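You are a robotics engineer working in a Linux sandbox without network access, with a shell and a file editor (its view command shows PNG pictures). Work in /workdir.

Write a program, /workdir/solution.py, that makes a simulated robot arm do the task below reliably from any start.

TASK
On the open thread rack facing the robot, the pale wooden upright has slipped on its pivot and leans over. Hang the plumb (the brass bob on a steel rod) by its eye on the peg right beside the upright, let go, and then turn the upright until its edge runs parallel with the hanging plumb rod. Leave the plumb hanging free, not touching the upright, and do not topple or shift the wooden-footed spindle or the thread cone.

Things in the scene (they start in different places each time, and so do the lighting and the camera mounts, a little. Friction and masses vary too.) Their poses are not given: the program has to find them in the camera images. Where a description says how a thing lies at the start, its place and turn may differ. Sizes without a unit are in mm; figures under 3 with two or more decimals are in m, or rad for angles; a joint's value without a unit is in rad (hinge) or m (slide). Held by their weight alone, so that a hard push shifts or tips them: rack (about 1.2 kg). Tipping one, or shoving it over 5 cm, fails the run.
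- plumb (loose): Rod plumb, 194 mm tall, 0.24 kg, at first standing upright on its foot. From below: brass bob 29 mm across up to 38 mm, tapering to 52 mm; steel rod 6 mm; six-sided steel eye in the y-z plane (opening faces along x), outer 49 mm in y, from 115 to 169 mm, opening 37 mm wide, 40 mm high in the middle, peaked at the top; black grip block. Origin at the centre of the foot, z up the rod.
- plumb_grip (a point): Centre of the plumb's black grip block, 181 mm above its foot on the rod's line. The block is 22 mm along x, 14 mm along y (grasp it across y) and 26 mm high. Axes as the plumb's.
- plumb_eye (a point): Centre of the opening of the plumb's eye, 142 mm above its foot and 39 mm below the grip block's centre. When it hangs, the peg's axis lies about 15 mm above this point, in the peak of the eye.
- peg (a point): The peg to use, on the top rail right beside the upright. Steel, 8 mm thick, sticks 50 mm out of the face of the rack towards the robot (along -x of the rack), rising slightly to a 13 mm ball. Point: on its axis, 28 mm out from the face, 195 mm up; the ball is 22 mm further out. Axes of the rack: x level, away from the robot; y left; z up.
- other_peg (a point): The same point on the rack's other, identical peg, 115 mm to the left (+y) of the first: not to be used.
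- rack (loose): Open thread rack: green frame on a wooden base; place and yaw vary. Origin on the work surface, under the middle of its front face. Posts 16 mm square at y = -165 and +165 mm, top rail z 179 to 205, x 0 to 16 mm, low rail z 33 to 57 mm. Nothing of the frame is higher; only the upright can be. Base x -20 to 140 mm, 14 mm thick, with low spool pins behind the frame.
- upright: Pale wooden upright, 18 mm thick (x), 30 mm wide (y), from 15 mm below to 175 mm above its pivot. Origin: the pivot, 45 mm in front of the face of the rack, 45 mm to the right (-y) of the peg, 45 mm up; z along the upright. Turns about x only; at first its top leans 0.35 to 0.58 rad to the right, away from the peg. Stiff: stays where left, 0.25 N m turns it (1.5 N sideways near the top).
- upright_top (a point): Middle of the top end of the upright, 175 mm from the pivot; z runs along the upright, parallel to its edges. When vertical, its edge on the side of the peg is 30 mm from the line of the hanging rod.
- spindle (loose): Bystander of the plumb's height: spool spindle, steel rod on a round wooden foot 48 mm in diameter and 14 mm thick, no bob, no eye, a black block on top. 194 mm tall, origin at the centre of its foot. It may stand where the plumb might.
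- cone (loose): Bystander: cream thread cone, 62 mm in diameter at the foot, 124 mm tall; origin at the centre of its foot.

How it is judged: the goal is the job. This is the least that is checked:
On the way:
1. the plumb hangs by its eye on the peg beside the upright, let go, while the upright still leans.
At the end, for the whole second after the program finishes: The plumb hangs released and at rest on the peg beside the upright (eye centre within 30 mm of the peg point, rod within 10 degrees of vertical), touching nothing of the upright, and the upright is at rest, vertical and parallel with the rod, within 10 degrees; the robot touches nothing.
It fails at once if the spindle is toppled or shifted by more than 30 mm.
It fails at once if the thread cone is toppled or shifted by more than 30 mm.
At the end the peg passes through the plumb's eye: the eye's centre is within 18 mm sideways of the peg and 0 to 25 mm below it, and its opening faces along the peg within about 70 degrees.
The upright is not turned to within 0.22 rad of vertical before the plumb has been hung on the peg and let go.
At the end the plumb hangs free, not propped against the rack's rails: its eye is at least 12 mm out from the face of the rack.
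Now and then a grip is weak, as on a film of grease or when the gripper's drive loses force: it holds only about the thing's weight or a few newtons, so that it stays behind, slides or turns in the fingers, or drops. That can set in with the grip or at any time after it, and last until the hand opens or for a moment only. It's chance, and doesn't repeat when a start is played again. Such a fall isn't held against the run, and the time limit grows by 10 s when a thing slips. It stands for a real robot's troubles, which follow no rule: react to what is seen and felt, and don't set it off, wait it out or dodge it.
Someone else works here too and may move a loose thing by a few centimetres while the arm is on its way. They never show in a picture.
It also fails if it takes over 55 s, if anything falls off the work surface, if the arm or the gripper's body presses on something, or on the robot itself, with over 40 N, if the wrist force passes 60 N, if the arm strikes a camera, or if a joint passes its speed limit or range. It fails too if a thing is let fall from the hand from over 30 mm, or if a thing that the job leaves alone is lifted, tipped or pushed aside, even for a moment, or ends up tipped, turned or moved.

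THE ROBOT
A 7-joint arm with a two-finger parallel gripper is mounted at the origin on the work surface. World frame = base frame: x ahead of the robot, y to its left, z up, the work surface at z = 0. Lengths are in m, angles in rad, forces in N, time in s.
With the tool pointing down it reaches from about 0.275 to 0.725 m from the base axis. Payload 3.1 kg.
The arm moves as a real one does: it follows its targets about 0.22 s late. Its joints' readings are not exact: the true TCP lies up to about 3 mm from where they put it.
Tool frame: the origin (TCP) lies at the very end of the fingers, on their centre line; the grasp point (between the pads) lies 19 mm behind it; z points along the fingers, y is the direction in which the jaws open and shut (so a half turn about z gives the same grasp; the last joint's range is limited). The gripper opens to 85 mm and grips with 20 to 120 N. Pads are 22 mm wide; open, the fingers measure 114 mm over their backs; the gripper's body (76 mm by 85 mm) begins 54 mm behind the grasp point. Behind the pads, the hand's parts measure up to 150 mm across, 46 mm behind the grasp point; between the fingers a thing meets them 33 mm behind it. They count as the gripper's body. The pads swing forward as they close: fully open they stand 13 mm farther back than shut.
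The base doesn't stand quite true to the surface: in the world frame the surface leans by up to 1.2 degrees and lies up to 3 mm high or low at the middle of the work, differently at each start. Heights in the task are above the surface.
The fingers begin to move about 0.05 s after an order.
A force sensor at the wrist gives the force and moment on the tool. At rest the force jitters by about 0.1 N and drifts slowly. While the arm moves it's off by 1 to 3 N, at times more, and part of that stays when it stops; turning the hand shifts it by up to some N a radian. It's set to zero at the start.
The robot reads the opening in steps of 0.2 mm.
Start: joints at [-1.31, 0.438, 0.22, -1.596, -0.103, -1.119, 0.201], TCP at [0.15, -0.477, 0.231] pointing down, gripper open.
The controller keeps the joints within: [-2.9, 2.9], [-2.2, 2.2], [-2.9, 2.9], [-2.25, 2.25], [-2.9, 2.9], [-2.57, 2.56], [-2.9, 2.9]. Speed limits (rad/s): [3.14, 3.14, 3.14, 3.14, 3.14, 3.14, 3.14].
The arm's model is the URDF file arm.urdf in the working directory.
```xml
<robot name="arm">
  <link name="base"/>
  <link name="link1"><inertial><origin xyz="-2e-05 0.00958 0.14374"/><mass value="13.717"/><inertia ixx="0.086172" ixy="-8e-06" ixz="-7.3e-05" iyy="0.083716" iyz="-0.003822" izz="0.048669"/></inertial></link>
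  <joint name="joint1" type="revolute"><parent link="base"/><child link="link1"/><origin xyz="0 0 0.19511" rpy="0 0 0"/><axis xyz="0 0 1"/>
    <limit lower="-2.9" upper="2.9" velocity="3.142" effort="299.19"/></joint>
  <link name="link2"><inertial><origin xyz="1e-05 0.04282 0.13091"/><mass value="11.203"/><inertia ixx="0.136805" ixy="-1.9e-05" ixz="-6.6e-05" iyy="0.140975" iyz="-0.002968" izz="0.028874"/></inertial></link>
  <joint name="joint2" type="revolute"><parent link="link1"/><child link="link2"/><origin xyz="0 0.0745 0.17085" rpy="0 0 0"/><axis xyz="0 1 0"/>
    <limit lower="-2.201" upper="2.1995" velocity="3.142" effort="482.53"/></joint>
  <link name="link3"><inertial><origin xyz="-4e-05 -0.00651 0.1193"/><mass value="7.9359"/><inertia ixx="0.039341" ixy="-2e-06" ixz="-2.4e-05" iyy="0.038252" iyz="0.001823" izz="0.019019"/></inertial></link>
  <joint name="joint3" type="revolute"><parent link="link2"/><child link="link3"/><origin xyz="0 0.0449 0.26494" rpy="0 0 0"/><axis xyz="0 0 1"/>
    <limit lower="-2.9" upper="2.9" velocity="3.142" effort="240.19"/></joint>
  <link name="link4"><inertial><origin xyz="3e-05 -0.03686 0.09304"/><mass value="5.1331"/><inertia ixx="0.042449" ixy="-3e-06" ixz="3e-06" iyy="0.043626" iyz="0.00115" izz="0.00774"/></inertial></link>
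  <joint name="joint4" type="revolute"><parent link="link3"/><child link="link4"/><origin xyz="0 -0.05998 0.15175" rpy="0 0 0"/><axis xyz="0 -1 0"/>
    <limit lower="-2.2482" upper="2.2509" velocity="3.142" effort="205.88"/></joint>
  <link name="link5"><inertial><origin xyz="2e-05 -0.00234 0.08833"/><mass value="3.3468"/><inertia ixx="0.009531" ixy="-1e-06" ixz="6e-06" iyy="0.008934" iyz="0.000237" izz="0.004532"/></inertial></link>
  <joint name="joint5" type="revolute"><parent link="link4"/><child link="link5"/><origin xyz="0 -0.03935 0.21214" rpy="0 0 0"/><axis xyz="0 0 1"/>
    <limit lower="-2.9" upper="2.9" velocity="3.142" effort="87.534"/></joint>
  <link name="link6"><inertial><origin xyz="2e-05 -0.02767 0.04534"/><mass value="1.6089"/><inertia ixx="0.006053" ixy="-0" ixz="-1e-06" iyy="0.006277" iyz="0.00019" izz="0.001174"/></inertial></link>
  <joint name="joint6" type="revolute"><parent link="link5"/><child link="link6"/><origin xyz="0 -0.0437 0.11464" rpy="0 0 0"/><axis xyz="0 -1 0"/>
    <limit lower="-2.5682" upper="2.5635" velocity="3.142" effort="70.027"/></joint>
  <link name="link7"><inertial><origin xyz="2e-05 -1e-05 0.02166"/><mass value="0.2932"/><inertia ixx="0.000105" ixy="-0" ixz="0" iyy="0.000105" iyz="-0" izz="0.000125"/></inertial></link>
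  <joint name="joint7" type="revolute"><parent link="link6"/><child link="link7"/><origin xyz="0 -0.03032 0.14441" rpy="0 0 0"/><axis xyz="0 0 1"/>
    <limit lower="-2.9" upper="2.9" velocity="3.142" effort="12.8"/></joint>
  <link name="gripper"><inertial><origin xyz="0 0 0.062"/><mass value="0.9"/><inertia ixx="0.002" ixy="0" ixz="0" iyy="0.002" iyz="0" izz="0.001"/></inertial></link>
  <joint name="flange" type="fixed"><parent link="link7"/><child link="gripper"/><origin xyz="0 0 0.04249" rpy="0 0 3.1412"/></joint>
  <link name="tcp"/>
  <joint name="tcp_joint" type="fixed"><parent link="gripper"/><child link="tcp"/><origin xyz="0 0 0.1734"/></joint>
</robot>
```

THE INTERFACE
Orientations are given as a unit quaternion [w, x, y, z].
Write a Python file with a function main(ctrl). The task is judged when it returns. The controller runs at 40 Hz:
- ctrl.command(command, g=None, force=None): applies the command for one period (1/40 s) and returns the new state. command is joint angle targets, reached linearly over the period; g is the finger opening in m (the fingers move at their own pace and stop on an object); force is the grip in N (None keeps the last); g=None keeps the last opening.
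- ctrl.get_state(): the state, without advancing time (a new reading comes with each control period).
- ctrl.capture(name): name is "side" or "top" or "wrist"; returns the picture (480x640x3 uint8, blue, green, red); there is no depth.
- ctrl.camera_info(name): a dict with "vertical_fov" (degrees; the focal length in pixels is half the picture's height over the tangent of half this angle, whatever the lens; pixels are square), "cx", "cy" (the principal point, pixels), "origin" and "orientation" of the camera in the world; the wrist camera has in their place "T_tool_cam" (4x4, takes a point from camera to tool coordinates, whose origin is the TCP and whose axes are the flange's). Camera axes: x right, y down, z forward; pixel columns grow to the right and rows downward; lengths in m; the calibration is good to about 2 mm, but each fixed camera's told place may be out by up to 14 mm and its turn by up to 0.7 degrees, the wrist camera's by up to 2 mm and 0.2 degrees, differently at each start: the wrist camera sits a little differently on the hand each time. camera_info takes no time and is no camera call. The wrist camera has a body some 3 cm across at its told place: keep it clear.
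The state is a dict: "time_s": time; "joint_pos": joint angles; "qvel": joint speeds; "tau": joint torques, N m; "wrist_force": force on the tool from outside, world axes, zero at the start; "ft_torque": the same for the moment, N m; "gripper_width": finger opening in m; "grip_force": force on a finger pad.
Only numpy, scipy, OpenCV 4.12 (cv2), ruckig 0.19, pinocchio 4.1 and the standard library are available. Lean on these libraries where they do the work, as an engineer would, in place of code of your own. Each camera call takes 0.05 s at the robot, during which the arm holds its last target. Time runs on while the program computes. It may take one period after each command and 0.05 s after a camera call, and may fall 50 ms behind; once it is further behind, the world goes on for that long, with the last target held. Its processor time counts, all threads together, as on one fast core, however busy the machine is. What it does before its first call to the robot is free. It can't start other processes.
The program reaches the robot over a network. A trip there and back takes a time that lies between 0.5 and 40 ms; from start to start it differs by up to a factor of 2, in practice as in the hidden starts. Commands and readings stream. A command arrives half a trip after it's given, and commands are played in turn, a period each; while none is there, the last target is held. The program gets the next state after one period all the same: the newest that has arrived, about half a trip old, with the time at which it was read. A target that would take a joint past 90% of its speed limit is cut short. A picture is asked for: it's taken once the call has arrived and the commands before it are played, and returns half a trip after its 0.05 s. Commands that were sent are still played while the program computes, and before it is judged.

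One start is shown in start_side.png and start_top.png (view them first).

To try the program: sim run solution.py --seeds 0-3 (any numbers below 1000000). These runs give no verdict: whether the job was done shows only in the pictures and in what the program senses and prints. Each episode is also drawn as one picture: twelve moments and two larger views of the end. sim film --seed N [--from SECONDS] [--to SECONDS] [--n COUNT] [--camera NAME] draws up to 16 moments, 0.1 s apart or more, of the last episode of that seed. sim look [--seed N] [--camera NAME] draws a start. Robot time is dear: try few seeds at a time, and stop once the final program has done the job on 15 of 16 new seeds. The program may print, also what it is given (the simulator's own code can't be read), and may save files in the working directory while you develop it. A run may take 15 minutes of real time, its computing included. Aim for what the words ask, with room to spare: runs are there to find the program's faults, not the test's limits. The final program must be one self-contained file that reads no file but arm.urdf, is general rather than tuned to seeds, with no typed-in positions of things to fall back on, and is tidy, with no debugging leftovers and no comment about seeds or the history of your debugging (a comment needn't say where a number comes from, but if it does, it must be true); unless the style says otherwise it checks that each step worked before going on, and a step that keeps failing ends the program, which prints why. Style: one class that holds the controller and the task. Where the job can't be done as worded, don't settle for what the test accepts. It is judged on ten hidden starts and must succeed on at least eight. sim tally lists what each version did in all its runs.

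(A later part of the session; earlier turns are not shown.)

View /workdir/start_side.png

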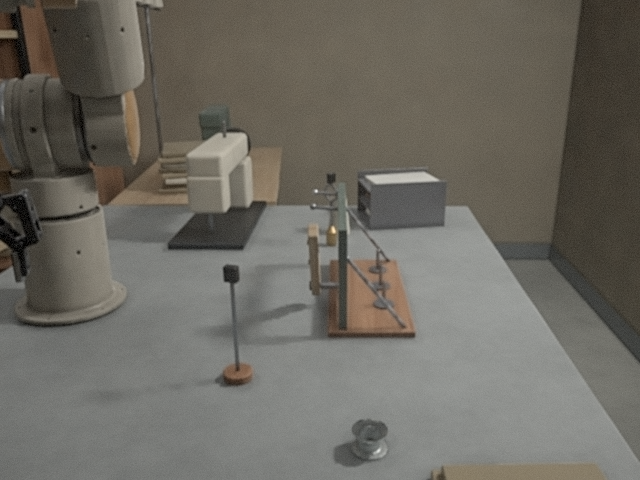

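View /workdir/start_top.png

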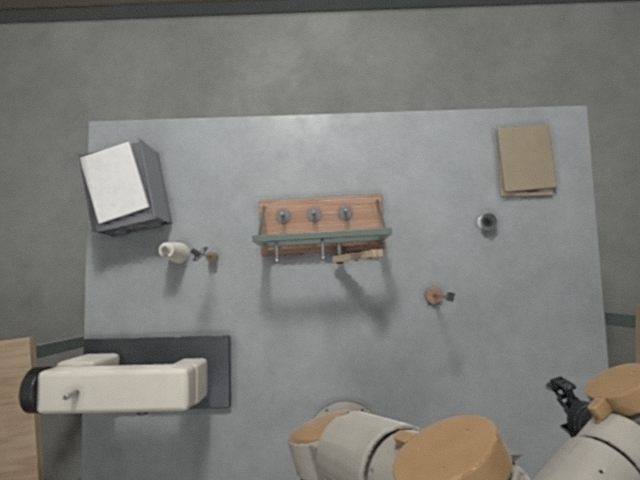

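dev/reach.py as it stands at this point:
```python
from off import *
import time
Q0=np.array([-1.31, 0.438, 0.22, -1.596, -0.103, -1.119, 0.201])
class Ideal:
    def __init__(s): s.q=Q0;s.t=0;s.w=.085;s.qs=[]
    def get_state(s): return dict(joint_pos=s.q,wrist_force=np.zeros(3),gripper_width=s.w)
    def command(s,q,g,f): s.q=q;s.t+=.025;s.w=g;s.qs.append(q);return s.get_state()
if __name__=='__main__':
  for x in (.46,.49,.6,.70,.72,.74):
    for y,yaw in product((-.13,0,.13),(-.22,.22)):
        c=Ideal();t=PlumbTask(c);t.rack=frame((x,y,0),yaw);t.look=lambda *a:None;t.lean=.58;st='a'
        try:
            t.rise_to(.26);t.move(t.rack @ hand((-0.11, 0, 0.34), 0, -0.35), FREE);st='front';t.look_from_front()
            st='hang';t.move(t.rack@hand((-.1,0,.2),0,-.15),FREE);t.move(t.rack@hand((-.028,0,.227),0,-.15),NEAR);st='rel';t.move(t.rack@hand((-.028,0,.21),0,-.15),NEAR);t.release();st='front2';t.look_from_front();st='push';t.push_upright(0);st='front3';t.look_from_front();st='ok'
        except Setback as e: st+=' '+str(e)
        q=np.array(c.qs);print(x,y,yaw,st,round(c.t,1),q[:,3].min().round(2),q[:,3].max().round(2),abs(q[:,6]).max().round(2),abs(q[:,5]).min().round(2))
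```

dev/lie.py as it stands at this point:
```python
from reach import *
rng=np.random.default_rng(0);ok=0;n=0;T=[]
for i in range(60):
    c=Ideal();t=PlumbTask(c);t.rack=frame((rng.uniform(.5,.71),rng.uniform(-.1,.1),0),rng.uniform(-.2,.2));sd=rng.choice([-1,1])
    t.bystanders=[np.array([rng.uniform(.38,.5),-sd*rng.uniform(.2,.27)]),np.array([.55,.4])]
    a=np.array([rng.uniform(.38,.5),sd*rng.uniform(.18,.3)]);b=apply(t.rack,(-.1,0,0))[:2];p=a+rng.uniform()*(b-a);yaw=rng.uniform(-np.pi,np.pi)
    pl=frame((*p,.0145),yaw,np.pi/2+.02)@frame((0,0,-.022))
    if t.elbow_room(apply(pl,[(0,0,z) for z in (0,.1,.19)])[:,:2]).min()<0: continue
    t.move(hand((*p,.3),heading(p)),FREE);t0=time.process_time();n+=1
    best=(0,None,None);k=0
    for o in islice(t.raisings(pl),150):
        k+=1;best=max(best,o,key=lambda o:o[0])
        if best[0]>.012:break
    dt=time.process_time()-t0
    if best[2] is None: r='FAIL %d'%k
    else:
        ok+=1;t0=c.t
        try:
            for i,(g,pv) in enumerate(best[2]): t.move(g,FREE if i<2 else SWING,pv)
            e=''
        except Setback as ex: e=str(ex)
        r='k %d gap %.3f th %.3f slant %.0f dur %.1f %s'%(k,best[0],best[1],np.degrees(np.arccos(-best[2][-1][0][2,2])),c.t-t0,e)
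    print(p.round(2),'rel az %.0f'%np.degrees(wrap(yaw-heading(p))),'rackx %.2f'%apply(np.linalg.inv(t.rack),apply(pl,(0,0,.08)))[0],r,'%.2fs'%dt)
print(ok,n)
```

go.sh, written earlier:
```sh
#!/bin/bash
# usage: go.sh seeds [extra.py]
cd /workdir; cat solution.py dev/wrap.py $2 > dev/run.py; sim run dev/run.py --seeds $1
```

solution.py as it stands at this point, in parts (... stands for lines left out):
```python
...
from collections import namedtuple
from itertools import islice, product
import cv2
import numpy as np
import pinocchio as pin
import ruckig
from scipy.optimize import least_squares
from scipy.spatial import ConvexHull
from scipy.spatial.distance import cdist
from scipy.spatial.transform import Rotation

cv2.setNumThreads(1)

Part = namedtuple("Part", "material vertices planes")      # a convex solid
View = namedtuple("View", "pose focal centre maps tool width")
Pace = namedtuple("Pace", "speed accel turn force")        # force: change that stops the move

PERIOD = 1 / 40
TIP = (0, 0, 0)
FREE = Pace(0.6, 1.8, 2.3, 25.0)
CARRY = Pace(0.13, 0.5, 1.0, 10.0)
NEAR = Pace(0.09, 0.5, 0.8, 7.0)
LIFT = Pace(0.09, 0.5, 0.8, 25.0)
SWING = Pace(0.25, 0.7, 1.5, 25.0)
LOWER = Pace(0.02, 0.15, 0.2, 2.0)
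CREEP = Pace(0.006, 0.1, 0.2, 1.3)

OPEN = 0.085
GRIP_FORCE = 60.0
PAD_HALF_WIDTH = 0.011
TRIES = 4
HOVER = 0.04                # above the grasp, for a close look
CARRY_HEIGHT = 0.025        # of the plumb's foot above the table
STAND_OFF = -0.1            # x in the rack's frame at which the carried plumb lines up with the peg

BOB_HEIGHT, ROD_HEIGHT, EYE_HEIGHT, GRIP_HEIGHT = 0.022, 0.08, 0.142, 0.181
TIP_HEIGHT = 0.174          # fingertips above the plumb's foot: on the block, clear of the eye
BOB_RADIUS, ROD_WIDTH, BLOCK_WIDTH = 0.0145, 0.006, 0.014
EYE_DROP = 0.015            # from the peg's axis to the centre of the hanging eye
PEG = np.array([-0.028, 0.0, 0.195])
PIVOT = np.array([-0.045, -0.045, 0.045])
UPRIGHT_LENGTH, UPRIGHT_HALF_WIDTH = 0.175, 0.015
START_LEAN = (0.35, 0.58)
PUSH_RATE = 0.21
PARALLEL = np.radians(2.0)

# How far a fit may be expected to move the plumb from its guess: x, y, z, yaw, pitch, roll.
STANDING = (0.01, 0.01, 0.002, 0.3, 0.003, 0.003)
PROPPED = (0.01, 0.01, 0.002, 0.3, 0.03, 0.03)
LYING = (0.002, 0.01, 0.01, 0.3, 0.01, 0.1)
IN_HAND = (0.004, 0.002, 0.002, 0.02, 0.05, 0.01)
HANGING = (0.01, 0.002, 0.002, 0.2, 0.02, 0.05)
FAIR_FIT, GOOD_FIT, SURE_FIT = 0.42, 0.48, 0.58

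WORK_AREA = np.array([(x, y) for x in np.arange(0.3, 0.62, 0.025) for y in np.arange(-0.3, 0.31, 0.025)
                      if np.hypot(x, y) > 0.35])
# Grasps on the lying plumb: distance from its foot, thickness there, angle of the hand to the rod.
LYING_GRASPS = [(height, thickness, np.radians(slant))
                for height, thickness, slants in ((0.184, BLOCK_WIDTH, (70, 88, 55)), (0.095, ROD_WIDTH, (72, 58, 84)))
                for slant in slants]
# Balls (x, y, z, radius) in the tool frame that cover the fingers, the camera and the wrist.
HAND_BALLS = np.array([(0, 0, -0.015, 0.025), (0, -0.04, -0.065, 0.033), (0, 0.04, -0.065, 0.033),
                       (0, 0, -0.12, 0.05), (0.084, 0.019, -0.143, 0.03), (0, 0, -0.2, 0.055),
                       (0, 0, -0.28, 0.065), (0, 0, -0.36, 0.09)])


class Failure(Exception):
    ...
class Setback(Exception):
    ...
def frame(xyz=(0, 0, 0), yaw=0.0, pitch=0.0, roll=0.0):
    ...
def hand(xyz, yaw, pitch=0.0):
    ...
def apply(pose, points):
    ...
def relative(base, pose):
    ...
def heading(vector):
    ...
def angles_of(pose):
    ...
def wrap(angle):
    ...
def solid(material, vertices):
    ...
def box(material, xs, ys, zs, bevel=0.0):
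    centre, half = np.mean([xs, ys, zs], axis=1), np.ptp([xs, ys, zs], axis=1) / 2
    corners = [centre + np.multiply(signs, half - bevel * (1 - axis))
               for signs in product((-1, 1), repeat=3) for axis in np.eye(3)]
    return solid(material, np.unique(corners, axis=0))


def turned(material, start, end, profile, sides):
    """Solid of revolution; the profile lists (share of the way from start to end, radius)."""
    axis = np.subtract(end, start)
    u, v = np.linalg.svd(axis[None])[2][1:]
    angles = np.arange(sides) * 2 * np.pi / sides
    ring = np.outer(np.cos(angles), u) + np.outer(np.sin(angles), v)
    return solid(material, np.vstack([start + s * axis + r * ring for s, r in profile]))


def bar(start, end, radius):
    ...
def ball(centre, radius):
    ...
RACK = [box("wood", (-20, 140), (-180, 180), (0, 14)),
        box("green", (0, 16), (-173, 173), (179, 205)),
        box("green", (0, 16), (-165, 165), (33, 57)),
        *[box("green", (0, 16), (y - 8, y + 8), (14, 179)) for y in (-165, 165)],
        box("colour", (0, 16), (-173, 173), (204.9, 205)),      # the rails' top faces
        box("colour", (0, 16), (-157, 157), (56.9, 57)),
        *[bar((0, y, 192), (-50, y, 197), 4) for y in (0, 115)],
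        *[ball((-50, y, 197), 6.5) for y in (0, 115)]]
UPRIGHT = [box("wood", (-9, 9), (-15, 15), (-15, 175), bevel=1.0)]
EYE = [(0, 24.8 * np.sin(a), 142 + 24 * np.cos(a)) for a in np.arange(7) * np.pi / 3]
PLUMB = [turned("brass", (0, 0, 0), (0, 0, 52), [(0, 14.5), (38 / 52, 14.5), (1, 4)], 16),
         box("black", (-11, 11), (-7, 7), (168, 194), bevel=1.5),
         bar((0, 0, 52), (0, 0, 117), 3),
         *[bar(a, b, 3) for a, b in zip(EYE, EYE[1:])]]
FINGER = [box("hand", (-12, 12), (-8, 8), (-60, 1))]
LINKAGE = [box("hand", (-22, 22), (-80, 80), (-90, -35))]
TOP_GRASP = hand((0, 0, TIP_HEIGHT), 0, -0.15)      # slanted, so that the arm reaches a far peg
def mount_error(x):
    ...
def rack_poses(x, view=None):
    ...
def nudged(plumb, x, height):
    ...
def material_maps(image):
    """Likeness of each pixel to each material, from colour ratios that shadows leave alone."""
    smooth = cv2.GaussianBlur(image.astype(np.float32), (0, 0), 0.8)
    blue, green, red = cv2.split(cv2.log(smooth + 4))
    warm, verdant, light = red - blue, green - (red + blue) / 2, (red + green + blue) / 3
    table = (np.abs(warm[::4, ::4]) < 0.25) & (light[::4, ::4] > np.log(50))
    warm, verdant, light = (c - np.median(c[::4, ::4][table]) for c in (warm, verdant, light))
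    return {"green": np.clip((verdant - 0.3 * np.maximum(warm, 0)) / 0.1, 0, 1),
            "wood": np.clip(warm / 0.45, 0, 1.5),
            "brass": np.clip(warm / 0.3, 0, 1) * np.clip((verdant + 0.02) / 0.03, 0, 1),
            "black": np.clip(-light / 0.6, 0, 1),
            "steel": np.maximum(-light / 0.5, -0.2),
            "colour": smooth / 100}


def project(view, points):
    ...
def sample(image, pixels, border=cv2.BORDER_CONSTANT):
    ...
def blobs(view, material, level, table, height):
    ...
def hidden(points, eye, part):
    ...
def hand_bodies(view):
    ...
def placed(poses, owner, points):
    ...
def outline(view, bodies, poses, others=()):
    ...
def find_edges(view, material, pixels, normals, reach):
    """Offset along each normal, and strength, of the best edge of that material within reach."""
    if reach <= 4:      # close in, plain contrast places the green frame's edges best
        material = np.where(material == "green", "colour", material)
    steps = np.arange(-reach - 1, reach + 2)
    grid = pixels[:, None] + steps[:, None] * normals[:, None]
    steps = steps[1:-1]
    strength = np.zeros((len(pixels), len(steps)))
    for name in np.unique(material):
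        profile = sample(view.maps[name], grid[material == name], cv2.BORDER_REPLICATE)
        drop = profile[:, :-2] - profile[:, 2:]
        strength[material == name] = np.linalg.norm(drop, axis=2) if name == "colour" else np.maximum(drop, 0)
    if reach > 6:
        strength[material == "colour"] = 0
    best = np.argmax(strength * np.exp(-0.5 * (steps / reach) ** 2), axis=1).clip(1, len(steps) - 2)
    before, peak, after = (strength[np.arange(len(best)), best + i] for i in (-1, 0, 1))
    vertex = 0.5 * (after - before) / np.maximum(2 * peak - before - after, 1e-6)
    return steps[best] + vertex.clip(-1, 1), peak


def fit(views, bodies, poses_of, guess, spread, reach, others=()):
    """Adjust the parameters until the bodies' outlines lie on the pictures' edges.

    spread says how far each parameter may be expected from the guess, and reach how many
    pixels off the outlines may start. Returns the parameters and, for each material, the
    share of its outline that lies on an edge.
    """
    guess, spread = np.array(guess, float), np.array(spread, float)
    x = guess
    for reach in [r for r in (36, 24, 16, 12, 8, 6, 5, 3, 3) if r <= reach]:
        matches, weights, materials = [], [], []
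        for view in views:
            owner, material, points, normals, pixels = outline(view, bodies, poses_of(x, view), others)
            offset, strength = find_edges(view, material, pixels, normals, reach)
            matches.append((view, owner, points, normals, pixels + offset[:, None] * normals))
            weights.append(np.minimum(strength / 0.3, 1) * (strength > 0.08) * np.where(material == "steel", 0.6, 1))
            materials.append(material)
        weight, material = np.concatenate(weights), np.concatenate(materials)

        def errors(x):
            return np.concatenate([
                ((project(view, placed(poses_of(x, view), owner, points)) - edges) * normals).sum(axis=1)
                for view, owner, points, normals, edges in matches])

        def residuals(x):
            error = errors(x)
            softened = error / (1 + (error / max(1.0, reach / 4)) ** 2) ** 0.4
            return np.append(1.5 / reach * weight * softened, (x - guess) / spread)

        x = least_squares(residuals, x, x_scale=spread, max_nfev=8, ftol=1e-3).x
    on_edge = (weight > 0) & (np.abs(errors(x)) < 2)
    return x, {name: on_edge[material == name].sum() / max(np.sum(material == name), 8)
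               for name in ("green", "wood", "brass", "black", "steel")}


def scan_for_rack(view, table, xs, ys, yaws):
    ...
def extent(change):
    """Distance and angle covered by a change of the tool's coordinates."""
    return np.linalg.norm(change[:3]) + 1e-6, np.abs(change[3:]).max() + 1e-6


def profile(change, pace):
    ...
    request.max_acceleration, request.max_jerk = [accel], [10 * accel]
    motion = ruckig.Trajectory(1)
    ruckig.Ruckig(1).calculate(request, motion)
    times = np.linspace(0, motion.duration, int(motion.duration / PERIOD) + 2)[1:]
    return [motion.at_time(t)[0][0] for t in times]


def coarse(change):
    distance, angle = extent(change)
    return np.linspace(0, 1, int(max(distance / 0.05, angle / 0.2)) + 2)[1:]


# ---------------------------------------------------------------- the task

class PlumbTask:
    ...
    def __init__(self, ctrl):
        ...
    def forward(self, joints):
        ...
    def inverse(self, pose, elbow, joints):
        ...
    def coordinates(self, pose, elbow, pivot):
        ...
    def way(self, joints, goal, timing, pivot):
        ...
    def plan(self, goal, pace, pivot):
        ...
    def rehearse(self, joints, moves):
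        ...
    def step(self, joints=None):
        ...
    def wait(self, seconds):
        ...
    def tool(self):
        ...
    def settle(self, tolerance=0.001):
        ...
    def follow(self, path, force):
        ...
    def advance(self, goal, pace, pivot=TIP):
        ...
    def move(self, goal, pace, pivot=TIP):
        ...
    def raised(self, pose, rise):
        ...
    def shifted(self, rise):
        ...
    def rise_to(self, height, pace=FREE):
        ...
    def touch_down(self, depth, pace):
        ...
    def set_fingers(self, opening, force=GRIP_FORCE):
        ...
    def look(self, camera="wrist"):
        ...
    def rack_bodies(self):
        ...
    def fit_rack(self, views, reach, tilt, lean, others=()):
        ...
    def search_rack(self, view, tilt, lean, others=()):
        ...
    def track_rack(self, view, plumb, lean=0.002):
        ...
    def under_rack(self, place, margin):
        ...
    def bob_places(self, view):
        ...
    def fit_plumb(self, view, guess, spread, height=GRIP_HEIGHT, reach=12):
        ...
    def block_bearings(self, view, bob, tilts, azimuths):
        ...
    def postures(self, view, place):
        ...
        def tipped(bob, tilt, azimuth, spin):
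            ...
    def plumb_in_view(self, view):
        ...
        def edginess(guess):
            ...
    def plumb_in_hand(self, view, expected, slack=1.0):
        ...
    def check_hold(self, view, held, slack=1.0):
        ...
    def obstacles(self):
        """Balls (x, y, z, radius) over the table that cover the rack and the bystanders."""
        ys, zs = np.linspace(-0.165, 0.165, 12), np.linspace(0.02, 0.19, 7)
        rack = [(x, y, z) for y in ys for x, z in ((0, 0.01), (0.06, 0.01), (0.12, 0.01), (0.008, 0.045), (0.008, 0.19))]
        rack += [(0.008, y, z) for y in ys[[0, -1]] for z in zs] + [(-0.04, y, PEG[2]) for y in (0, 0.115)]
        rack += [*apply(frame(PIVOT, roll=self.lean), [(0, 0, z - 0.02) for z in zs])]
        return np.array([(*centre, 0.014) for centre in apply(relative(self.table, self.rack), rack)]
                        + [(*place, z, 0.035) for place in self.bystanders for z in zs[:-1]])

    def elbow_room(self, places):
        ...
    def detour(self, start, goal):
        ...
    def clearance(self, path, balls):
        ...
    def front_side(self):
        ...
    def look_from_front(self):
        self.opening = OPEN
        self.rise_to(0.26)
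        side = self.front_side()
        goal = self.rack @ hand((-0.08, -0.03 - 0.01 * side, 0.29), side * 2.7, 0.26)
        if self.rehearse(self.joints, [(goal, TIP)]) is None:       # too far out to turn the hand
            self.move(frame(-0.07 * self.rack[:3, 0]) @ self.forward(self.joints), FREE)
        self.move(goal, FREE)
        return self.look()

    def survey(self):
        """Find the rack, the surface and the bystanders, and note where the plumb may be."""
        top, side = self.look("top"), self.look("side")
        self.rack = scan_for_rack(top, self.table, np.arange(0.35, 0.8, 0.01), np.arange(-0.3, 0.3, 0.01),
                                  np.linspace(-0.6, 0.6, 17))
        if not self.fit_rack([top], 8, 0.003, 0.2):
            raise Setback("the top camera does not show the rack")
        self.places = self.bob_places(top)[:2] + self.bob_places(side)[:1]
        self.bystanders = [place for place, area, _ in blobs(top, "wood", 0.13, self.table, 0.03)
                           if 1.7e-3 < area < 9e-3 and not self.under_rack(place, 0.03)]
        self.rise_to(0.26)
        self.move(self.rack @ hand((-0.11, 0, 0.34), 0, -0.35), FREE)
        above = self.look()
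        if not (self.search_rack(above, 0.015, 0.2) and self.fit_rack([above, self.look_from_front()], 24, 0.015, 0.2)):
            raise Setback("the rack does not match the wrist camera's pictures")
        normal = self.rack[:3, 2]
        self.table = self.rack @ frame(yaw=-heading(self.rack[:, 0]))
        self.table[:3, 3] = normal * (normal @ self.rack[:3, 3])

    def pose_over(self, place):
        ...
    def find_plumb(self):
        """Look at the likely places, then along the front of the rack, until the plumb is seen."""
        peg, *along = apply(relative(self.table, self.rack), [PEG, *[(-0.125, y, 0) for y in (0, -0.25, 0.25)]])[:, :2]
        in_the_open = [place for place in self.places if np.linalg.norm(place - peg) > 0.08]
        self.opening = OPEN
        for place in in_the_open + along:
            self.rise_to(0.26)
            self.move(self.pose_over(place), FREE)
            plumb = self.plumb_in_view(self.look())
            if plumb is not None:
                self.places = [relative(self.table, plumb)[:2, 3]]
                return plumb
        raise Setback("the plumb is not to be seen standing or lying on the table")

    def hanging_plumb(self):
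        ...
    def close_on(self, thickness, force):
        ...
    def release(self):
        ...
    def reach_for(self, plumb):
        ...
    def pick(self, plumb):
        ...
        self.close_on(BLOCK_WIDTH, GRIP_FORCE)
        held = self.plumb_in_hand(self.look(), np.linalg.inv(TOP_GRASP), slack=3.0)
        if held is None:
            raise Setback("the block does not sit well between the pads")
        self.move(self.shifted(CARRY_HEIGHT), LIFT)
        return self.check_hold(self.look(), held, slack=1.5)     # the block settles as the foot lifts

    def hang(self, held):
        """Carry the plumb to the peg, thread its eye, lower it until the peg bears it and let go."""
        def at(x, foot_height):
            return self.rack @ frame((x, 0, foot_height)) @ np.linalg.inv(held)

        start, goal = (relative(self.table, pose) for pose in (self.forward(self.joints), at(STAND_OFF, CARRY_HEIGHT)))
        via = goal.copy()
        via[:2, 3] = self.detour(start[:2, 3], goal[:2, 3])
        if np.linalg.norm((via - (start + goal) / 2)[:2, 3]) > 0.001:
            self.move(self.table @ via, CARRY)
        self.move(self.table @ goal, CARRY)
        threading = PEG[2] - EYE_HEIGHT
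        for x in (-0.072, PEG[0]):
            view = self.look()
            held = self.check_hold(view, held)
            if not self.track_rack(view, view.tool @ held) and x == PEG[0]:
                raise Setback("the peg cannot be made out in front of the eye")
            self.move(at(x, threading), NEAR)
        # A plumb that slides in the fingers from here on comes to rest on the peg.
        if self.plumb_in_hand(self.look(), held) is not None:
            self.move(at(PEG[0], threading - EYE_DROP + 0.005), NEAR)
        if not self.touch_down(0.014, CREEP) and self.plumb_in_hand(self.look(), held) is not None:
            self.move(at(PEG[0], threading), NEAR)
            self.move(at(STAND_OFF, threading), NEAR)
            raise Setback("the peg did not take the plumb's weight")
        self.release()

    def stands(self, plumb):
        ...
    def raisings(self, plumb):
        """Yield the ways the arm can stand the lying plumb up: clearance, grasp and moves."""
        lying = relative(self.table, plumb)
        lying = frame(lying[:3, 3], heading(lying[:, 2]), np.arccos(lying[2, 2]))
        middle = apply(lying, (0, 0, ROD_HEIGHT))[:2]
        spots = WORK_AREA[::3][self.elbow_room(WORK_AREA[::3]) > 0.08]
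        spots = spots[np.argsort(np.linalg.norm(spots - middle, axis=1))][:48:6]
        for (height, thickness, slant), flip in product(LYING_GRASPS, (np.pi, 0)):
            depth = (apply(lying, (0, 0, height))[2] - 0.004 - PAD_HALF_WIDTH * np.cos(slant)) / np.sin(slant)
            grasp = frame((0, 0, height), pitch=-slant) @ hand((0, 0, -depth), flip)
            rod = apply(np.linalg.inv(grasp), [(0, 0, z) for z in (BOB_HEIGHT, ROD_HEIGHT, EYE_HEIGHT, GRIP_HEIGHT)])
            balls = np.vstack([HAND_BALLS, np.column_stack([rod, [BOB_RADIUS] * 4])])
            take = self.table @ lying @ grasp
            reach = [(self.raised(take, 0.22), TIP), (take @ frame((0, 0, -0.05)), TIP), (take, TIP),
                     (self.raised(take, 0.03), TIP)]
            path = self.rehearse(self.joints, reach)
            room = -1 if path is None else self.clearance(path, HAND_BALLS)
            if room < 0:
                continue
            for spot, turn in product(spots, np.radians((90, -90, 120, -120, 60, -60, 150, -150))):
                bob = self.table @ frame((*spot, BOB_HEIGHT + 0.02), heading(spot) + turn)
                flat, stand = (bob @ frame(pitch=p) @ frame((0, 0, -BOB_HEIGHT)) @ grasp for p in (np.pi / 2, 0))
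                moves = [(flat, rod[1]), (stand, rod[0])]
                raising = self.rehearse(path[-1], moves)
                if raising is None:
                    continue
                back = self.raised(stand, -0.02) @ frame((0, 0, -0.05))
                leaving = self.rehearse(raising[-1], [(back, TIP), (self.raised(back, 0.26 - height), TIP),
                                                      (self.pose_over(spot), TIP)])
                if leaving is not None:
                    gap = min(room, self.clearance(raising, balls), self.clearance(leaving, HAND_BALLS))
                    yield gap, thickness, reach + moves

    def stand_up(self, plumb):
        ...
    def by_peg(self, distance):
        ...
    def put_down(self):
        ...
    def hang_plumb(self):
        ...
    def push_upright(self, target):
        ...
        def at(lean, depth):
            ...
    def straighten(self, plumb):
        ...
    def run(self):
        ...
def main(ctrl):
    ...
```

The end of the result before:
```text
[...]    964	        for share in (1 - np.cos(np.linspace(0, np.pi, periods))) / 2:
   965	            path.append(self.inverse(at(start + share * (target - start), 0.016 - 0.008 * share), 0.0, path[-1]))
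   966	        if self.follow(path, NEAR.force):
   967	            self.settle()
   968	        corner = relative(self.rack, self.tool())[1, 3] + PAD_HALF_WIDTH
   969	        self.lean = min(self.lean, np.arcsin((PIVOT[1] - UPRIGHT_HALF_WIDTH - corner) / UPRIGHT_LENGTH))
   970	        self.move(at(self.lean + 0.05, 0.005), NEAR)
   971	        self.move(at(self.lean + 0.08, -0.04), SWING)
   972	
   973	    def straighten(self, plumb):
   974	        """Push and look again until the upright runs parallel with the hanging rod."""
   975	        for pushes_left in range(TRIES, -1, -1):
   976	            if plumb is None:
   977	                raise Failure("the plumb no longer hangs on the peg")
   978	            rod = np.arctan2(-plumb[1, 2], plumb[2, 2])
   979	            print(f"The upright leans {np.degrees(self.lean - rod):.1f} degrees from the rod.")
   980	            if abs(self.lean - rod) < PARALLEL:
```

```bash
cd /workdir && cat -n solution.py | sed -n 972,1040p; cat dev/go.sh; sim tally | tail -40
```

```text
   972	
   973	    def straighten(self, plumb):
   974	        """Push and look again until the upright runs parallel with the hanging rod."""
   975	        for pushes_left in range(TRIES, -1, -1):
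   976	            if plumb is None:
   977	                raise Failure("the plumb no longer hangs on the peg")
   978	            rod = np.arctan2(-plumb[1, 2], plumb[2, 2])
   979	            print(f"The upright leans {np.degrees(self.lean - rod):.1f} degrees from the rod.")
   980	            if abs(self.lean - rod) < PARALLEL:
   981	                return
   982	            if self.lean < rod or not pushes_left:
   983	                raise Failure("the upright cannot be brought parallel with the rod")
   984	            try:
   985	                self.push_upright(rod)
   986	            except Setback as reason:
   987	                print(f"Setback: {reason}.")
   988	            plumb = self.hanging_plumb()
   989	
   990	    def run(self):
   991	        for tries_left in range(TRIES - 1, -1, -1):
   992	            try:
   993	                self.survey()
   994	                break
   995	            except Setback as reason:
   996	                if not tries_left:
   997	                    raise
   998	                print(f"Setback: {reason}.")
   999	        self.straighten(self.hang_plumb())
  1000	        print("Done: the plumb hangs on the peg and the upright is parallel with it.")
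  1001	
  1002	
  1003	def main(ctrl):
  1004	    try:
  1005	        PlumbTask(ctrl).run()
  1006	    except (Failure, Setback) as reason:
  1007	        print(f"Giving up: {reason}.")
#!/bin/bash
# usage: go.sh seeds [extra.py]
cd /workdir; cat solution.py dev/wrap.py $2 > dev/run.py; sim run dev/run.py --seeds $1
version 1, dev/probe.py: 2 runs, on seeds 0-1; peak wrist force 0 N, highest fall 0 mm, largest shift of a thing to be left alone 0 mm
version 2, dev/collect.py: 3 runs, on seeds 0-2; peak wrist force 2 N, highest fall 0 mm, largest shift of a thing to be left alone 0 mm
version 3, dev/run.py: 2 runs, on seeds 0-1; peak wrist force 6 N, highest fall 0 mm, largest shift of a thing to be left alone 0 mm
version 4, dev/run.py: 4 runs, on seeds 1-4; peak wrist force 20 N, highest fall 0 mm, largest shift of a thing to be left alone 0 mm
version 5, dev/run.py: 5 runs, on seeds 3-7; peak wrist force 5 N, highest fall 2 mm, largest shift of a thing to be left alone 0 mm
version 6, dev/run.py: 3 runs, on seeds 8-10; peak wrist force 22 N, highest fall 2 mm, largest shift of a thing to be left alone 0 mm
version 7, dev/run.py: 2 runs, on seeds 11-12; peak wrist force 26 N, highest fall 14 mm, largest shift of a thing to be left alone 0 mm
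version 8, dev/run.py: 2 runs, on seeds 13-14; peak wrist force 5 N, highest fall 20 mm, largest shift of a thing to be left alone 0 mm
version 9, dev/run.py: 1 runs, on seeds 15; peak wrist force 4 N, highest fall 7 mm, largest shift of a thing to be left alone 0 mm
version 10, dev/run.py: 8 runs, on seeds 20-27; peak wrist force 6 N, highest fall 3 mm, largest shift of a thing to be left alone 0 mm
The program as it stands hasn't run.
```

```bash
cd /workdir && cp solution.py dev/solution_v10.py && python3 - <<'EOF'
s = open('solution.py').read()
def rep(a, b, n=1):
    global s
    assert s.count(a) == n, (a, s.count(a))
    s = s.replace(a, b)

rep('''PERIOD = 1 / 40
TIP = (0, 0, 0)
FREE =''', '''PERIOD = 1 / 40
TIP = (0, 0, 0)             # the fingertips, in the tool frame
FREE =''')
rep('''Pace = namedtuple("Pace", "speed accel turn force")        # force: change that stops the move''',
    '''Pace = namedtuple("Pace", "speed accel turn force")        # turn: rad/s; force: change that stops the move''')
rep('''HOVER = 0.04                # above''', '''SAFE_HEIGHT = 0.26          # of the fingertips above the table: clear of the rack and the plumb
HOVER = 0.04                # above''')
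rep('''STAND_OFF = -0.1            # x in the rack's frame at which the carried plumb lines up with the peg
''', '''STAND_OFF = -0.1            # x in the rack's frame at which the carried plumb lines up with the peg
BEFORE_BALL = -0.072        # x at which its eye is just short of the peg's ball
''')
rep('''PUSH_RATE = 0.21
PARALLEL = np.radians(2.0)
''', '''PUSH_RATE = 0.21            # mean turning speed of the upright
PARALLEL = np.radians(2.0)  # angle to the rod that counts as parallel
''')
rep('''FAIR_FIT, GOOD_FIT, SURE_FIT = 0.42, 0.48, 0.58
''', '''# Quality of fit that confirms an expected plumb, that finds one, and that ends the search for it.
FAIR_FIT, GOOD_FIT, SURE_FIT = 0.38, 0.48, 0.58
''')
rep('''LYING_GRASPS = [(height, thickness, np.radians(slant))
                for height, thickness, slants in ((0.184, BLOCK_WIDTH, (70, 88, 55)), (0.095, ROD_WIDTH, (72, 58, 84)))
                for slant in slants]
''', '''LYING_GRASPS = [*[(0.184, BLOCK_WIDTH, slant) for slant in np.radians((70, 88, 55))],
                *[(0.095, ROD_WIDTH, slant) for slant in np.radians((72, 58, 84))]]
''')
rep('''def turned(material, start, end, profile, sides):
    """Solid of revolution; the profile lists (share of the way from start to end, radius)."""''',
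'''def turned(material, start, end, rings, sides):
    """Solid of revolution; each ring is (share of the way from start to end, radius)."""''')
rep('''    ring = np.outer(np.cos(angles), u) + np.outer(np.sin(angles), v)
    return solid(material, np.vstack([start + s * axis + r * ring for s, r in profile]))''',
'''    circle = np.outer(np.cos(angles), u) + np.outer(np.sin(angles), v)
    return solid(material, np.vstack([start + s * axis + r * circle for s, r in rings]))''')
rep('''    """Likeness of each pixel to each material, from colour ratios that shadows leave alone."""''',
'''    """Likeness of each pixel to each material, from colour ratios that shadows leave alone.

    "colour" is the picture itself, for edges that are found by contrast of any kind.
    """''')
rep('''        profile = sample(view.maps[name], grid[material == name], cv2.BORDER_REPLICATE)
        drop = profile[:, :-2] - profile[:, 2:]''', '''        across = sample(view.maps[name], grid[material == name], cv2.BORDER_REPLICATE)
        drop = across[:, :-2] - across[:, 2:]''')
rep('''def fit(views, bodies, poses_of, guess, spread, reach, others=()):''', '''def fit(views, bodies, poses_of, guess, spread, first_reach, others=()):''')
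rep('''    spread says how far each parameter may be expected from the guess, and reach how many
    pixels off the outlines may start. Returns the parameters and, for each material, the
    share of its outline that lies on an edge.''', '''    spread says how far each parameter may be expected from the guess, and first_reach how
    many pixels off the outlines may start. Returns the parameters and, for each material,
    the share of its outline that lies on an edge.''')
rep('''if r <= reach]:''', '''if r <= first_reach]:''')
rep('''    return np.linalg.norm(change[:3]) + 1e-6, np.abs(change[3:]).max() + 1e-6''',
    '''    return max(np.linalg.norm(change[:3]), 1e-4), max(np.abs(change[3:]).max(), 1e-3)''')
rep('''def coarse(change):
''', '''def coarse(change):
    """Shares of a move at which to check that the arm can make it."""
''')
rep('''        rack = [(x, y, z) for y in ys for x, z in ((0, 0.01), (0.06, 0.01), (0.12, 0.01), (0.008, 0.045), (0.008, 0.19))]
''', '''        base, rails = [(x, 0.01) for x in (0, 0.06, 0.12)], [(0.008, z) for z in (0.045, 0.19)]
        rack = [(x, y, z) for y in ys for x, z in base + rails]
''')
rep('''        self.opening = OPEN
        self.rise_to(0.26)
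        side = self.front_side()''', '''        self.rise_to(SAFE_HEIGHT)
        self.opening = OPEN
        side = self.front_side()''')
rep('''        self.rise_to(0.26)
        self.move(self.rack @ hand((-0.11, 0, 0.34), 0, -0.35), FREE)
        above = self.look()
        if not (self.search_rack(above, 0.015, 0.2) and self.fit_rack([above, self.look_from_front()], 24, 0.015, 0.2)):
''', '''        self.rise_to(SAFE_HEIGHT)
        self.move(self.rack @ hand((-0.11, 0, 0.34), 0, -0.35), FREE)
        above = self.look()
        if not (self.search_rack(above, 0.015, 0.2)
                and self.fit_rack([above, self.look_from_front()], 24, 0.015, 0.2)):
''')
rep('''        peg, *along = apply(relative(self.table, self.rack), [PEG, *[(-0.125, y, 0) for y in (0, -0.25, 0.25)]])[:, :2]
        in_the_open = [place for place in self.places if np.linalg.norm(place - peg) > 0.08]
        self.opening = OPEN
        for place in in_the_open + along:
            self.rise_to(0.26)
            self.move(''', '''        front = [(-0.125, y, 0) for y in (0, -0.25, 0.25)]
        peg, *along = apply(relative(self.table, self.rack), [PEG, *front])[:, :2]
        in_the_open = [place for place in self.places if np.linalg.norm(place - peg) > 0.08]
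        for place in in_the_open + along:
            self.rise_to(SAFE_HEIGHT)
            self.opening = OPEN
            self.move(''')
rep('''        start, goal = (relative(self.table, pose) for pose in (self.forward(self.joints), at(STAND_OFF, CARRY_HEIGHT)))
        via = goal.copy()
        via[:2, 3] = self.detour(start[:2, 3], goal[:2, 3])
        if np.linalg.norm((via - (start + goal) / 2)[:2, 3]) > 0.001:
            self.move(self.table @ via, CARRY)
        self.move(self.table @ goal, CARRY)
        threading = PEG[2] - EYE_HEIGHT
        for x in (-0.072, PEG[0]):
            view = self.look()
            held = self.check_hold(view, held)
            if not self.track_rack(view, view.tool @ held) and x == PEG[0]:
                raise Setback("the peg cannot be made out in front of the eye")
            self.move(at(x, threading), NEAR)
''', '''        threading = PEG[2] - EYE_HEIGHT
        self.carry(at(STAND_OFF, CARRY_HEIGHT))
        held, _ = self.take_aim(held)
        self.move(at(BEFORE_BALL, threading), NEAR)
        held, peg_seen = self.take_aim(held)
        if not peg_seen:
            raise Setback("the peg cannot be made out in front of the eye")
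        self.move(at(PEG[0], threading), NEAR)
''')
rep('''    def hang(self, held):
''', '''    def carry(self, goal):
        """Move the laden hand across the table to the goal, round whatever is in the way."""
        start, via = relative(self.table, self.forward(self.joints)), relative(self.table, goal)
        halfway = (start + via)[:2, 3] / 2
        via[:2, 3] = self.detour(start[:2, 3], via[:2, 3])
        if np.linalg.norm(via[:2, 3] - halfway) > 0.001:
            self.move(self.table @ via, CARRY)
        self.move(goal, CARRY)

    def take_aim(self, held):
        """Look at plumb and rack. Returns the plumb in the tool frame and whether the rack was made out."""
        view = self.look()
        held = self.check_hold(view, held)
        return held, self.track_rack(view, view.tool @ held)

    def hang(self, held):
''')
rep('''self.raised(back, 0.26 - height), TIP),
                                                      (self.pose_over(spot), TIP)])''',
    '''self.raised(back, SAFE_HEIGHT - height), TIP),
                                                      (self.pose_over(spot), TIP)])''')
open('solution.py','w').write(s)
EOF
awk 'length>118 {print FILENAME": "FNR": "length}' solution.py; grep -n "0\.26" solution.py; python3 -m pyflakes solution.py 2>&1 | head; cat dev/wrap.py; cat dev/d2.py; cat dev/d1.py
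```

```bash
cd /workdir/dev && (time python3 reach.py | grep -v " ok " | head; python3 lie.py | tail -1) 2>&1
```

```text
39:SAFE_HEIGHT = 0.26          # of the fingertips above the table: clear of the rack and the plumb
723:        goal = self.rack @ hand((-0.08, -0.03 - 0.01 * side, 0.29), side * 2.7, 0.26)

# ======== development wrapper
import pickle, time as _time, traceback
_rec=[];_log=[];_fits=[];_ctrl=[None]
class _Proxy:
    def __init__(s,c): s.c=c
    def command(s,q,g=None,force=None):
        st=s.c.command(q,g,force);_log.append((np.array(q),g,st));return st
    def get_state(s): return s.c.get_state()
    def camera_info(s,n): return s.c.camera_info(n)
    def capture(s,n):
        im=s.c.capture(n);st=s.c.get_state()
        _rec.append(dict(name=n,im=im,info=s.c.camera_info(n),q=st['joint_pos'],w=st['gripper_width'],t=st['time_s'],pts=[]));return im
_fit=fit
def fit(views,bodies,poses_of,guess,spread,reach,others=()):
    t=_time.process_time();x,s=_fit(views,bodies,poses_of,guess,spread,reach,others)
    _rec[-1]['pts'].append((views[-1],bodies,poses_of(x,views[-1]),others))
    _fits.append('  t%.1f #%d %s %s %s %.2fs'%(_rec[-1]['t'],len(_rec)-1,'rack ' if len(bodies)>1 else 'plumb',' '.join('%.4f'%v for v in x),' '.join('%s%.2f'%(k[:2],v) for k,v in s.items() if v),_time.process_time()-t))
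    if VERBOSE: print(_fits[-1])
    return x,s
VERBOSE=True
_main=main
def main(ctrl):
    try: _main(_Proxy(ctrl))
    except Exception: traceback.print_exc()
    print('end',ctrl.get_state()['time_s'])
    for r in _rec: r['pts']=[outline(v,b,p,o)[4] for v,b,p,o in r['pts']]
    f='/workdir/data/run_%d.pkl'%(int(_time.time()*1000)%10**8);pickle.dump((_rec,_log,_fits),open(f,'wb'));print(f)

VERBOSE=False
# open the fingers for a few periods at a chosen phase of the first carry
_cmd=_Proxy.command;_st={'left':None,'done':False}
def _c(s,q,g=None,force=None):
    t=_st.get('task')
    if t is not None and not _st['done'] and t.held_width is not None:
        p=relative(t.rack,t.tool())[:3,3];v=np.abs(t.state['qvel']).max()
        if _st['left'] is None and TRIG(p,v): _st['left']=N;print('inject at',round(t.state['time_s'],2),p.round(3))
        if _st['left'] is not None:
            g=0.017;_st['left']-=1;_st['done']=_st['left']==0
    return _cmd(s,q,g,force)
_Proxy.command=_c
_hang=PlumbTask.hang
def _h(self,held): _st['task']=self;return _hang(self,held)
PlumbTask.hang=_h
N=14;TRIG=lambda p,v:abs(p[1])<.01 and p[2]>.222 and p[0]>-.07

VERBOSE=False
# open the fingers for a few periods at a chosen phase of the first carry
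_cmd=_Proxy.command;_st={'left':None,'done':False}
def _c(s,q,g=None,force=None):
    t=_st.get('task')
    if t is not None and not _st['done'] and t.held_width is not None:
        p=relative(t.rack,t.tool())[:3,3];v=np.abs(t.state['qvel']).max()
        if _st['left'] is None and TRIG(p,v): _st['left']=N;print('inject at',round(t.state['time_s'],2),p.round(3))
        if _st['left'] is not None:
            g=0.017;_st['left']-=1;_st['done']=_st['left']==0
    return _cmd(s,q,g,force)
_Proxy.command=_c
_hang=PlumbTask.hang
def _h(self,held): _st['task']=self;return _hang(self,held)
PlumbTask.hang=_h
N=14;TRIG=lambda p,v:abs(p[1])<.08
```

```text

real	0m5.368s
user	0m5.507s
sys	0m0.207s
26 51
```

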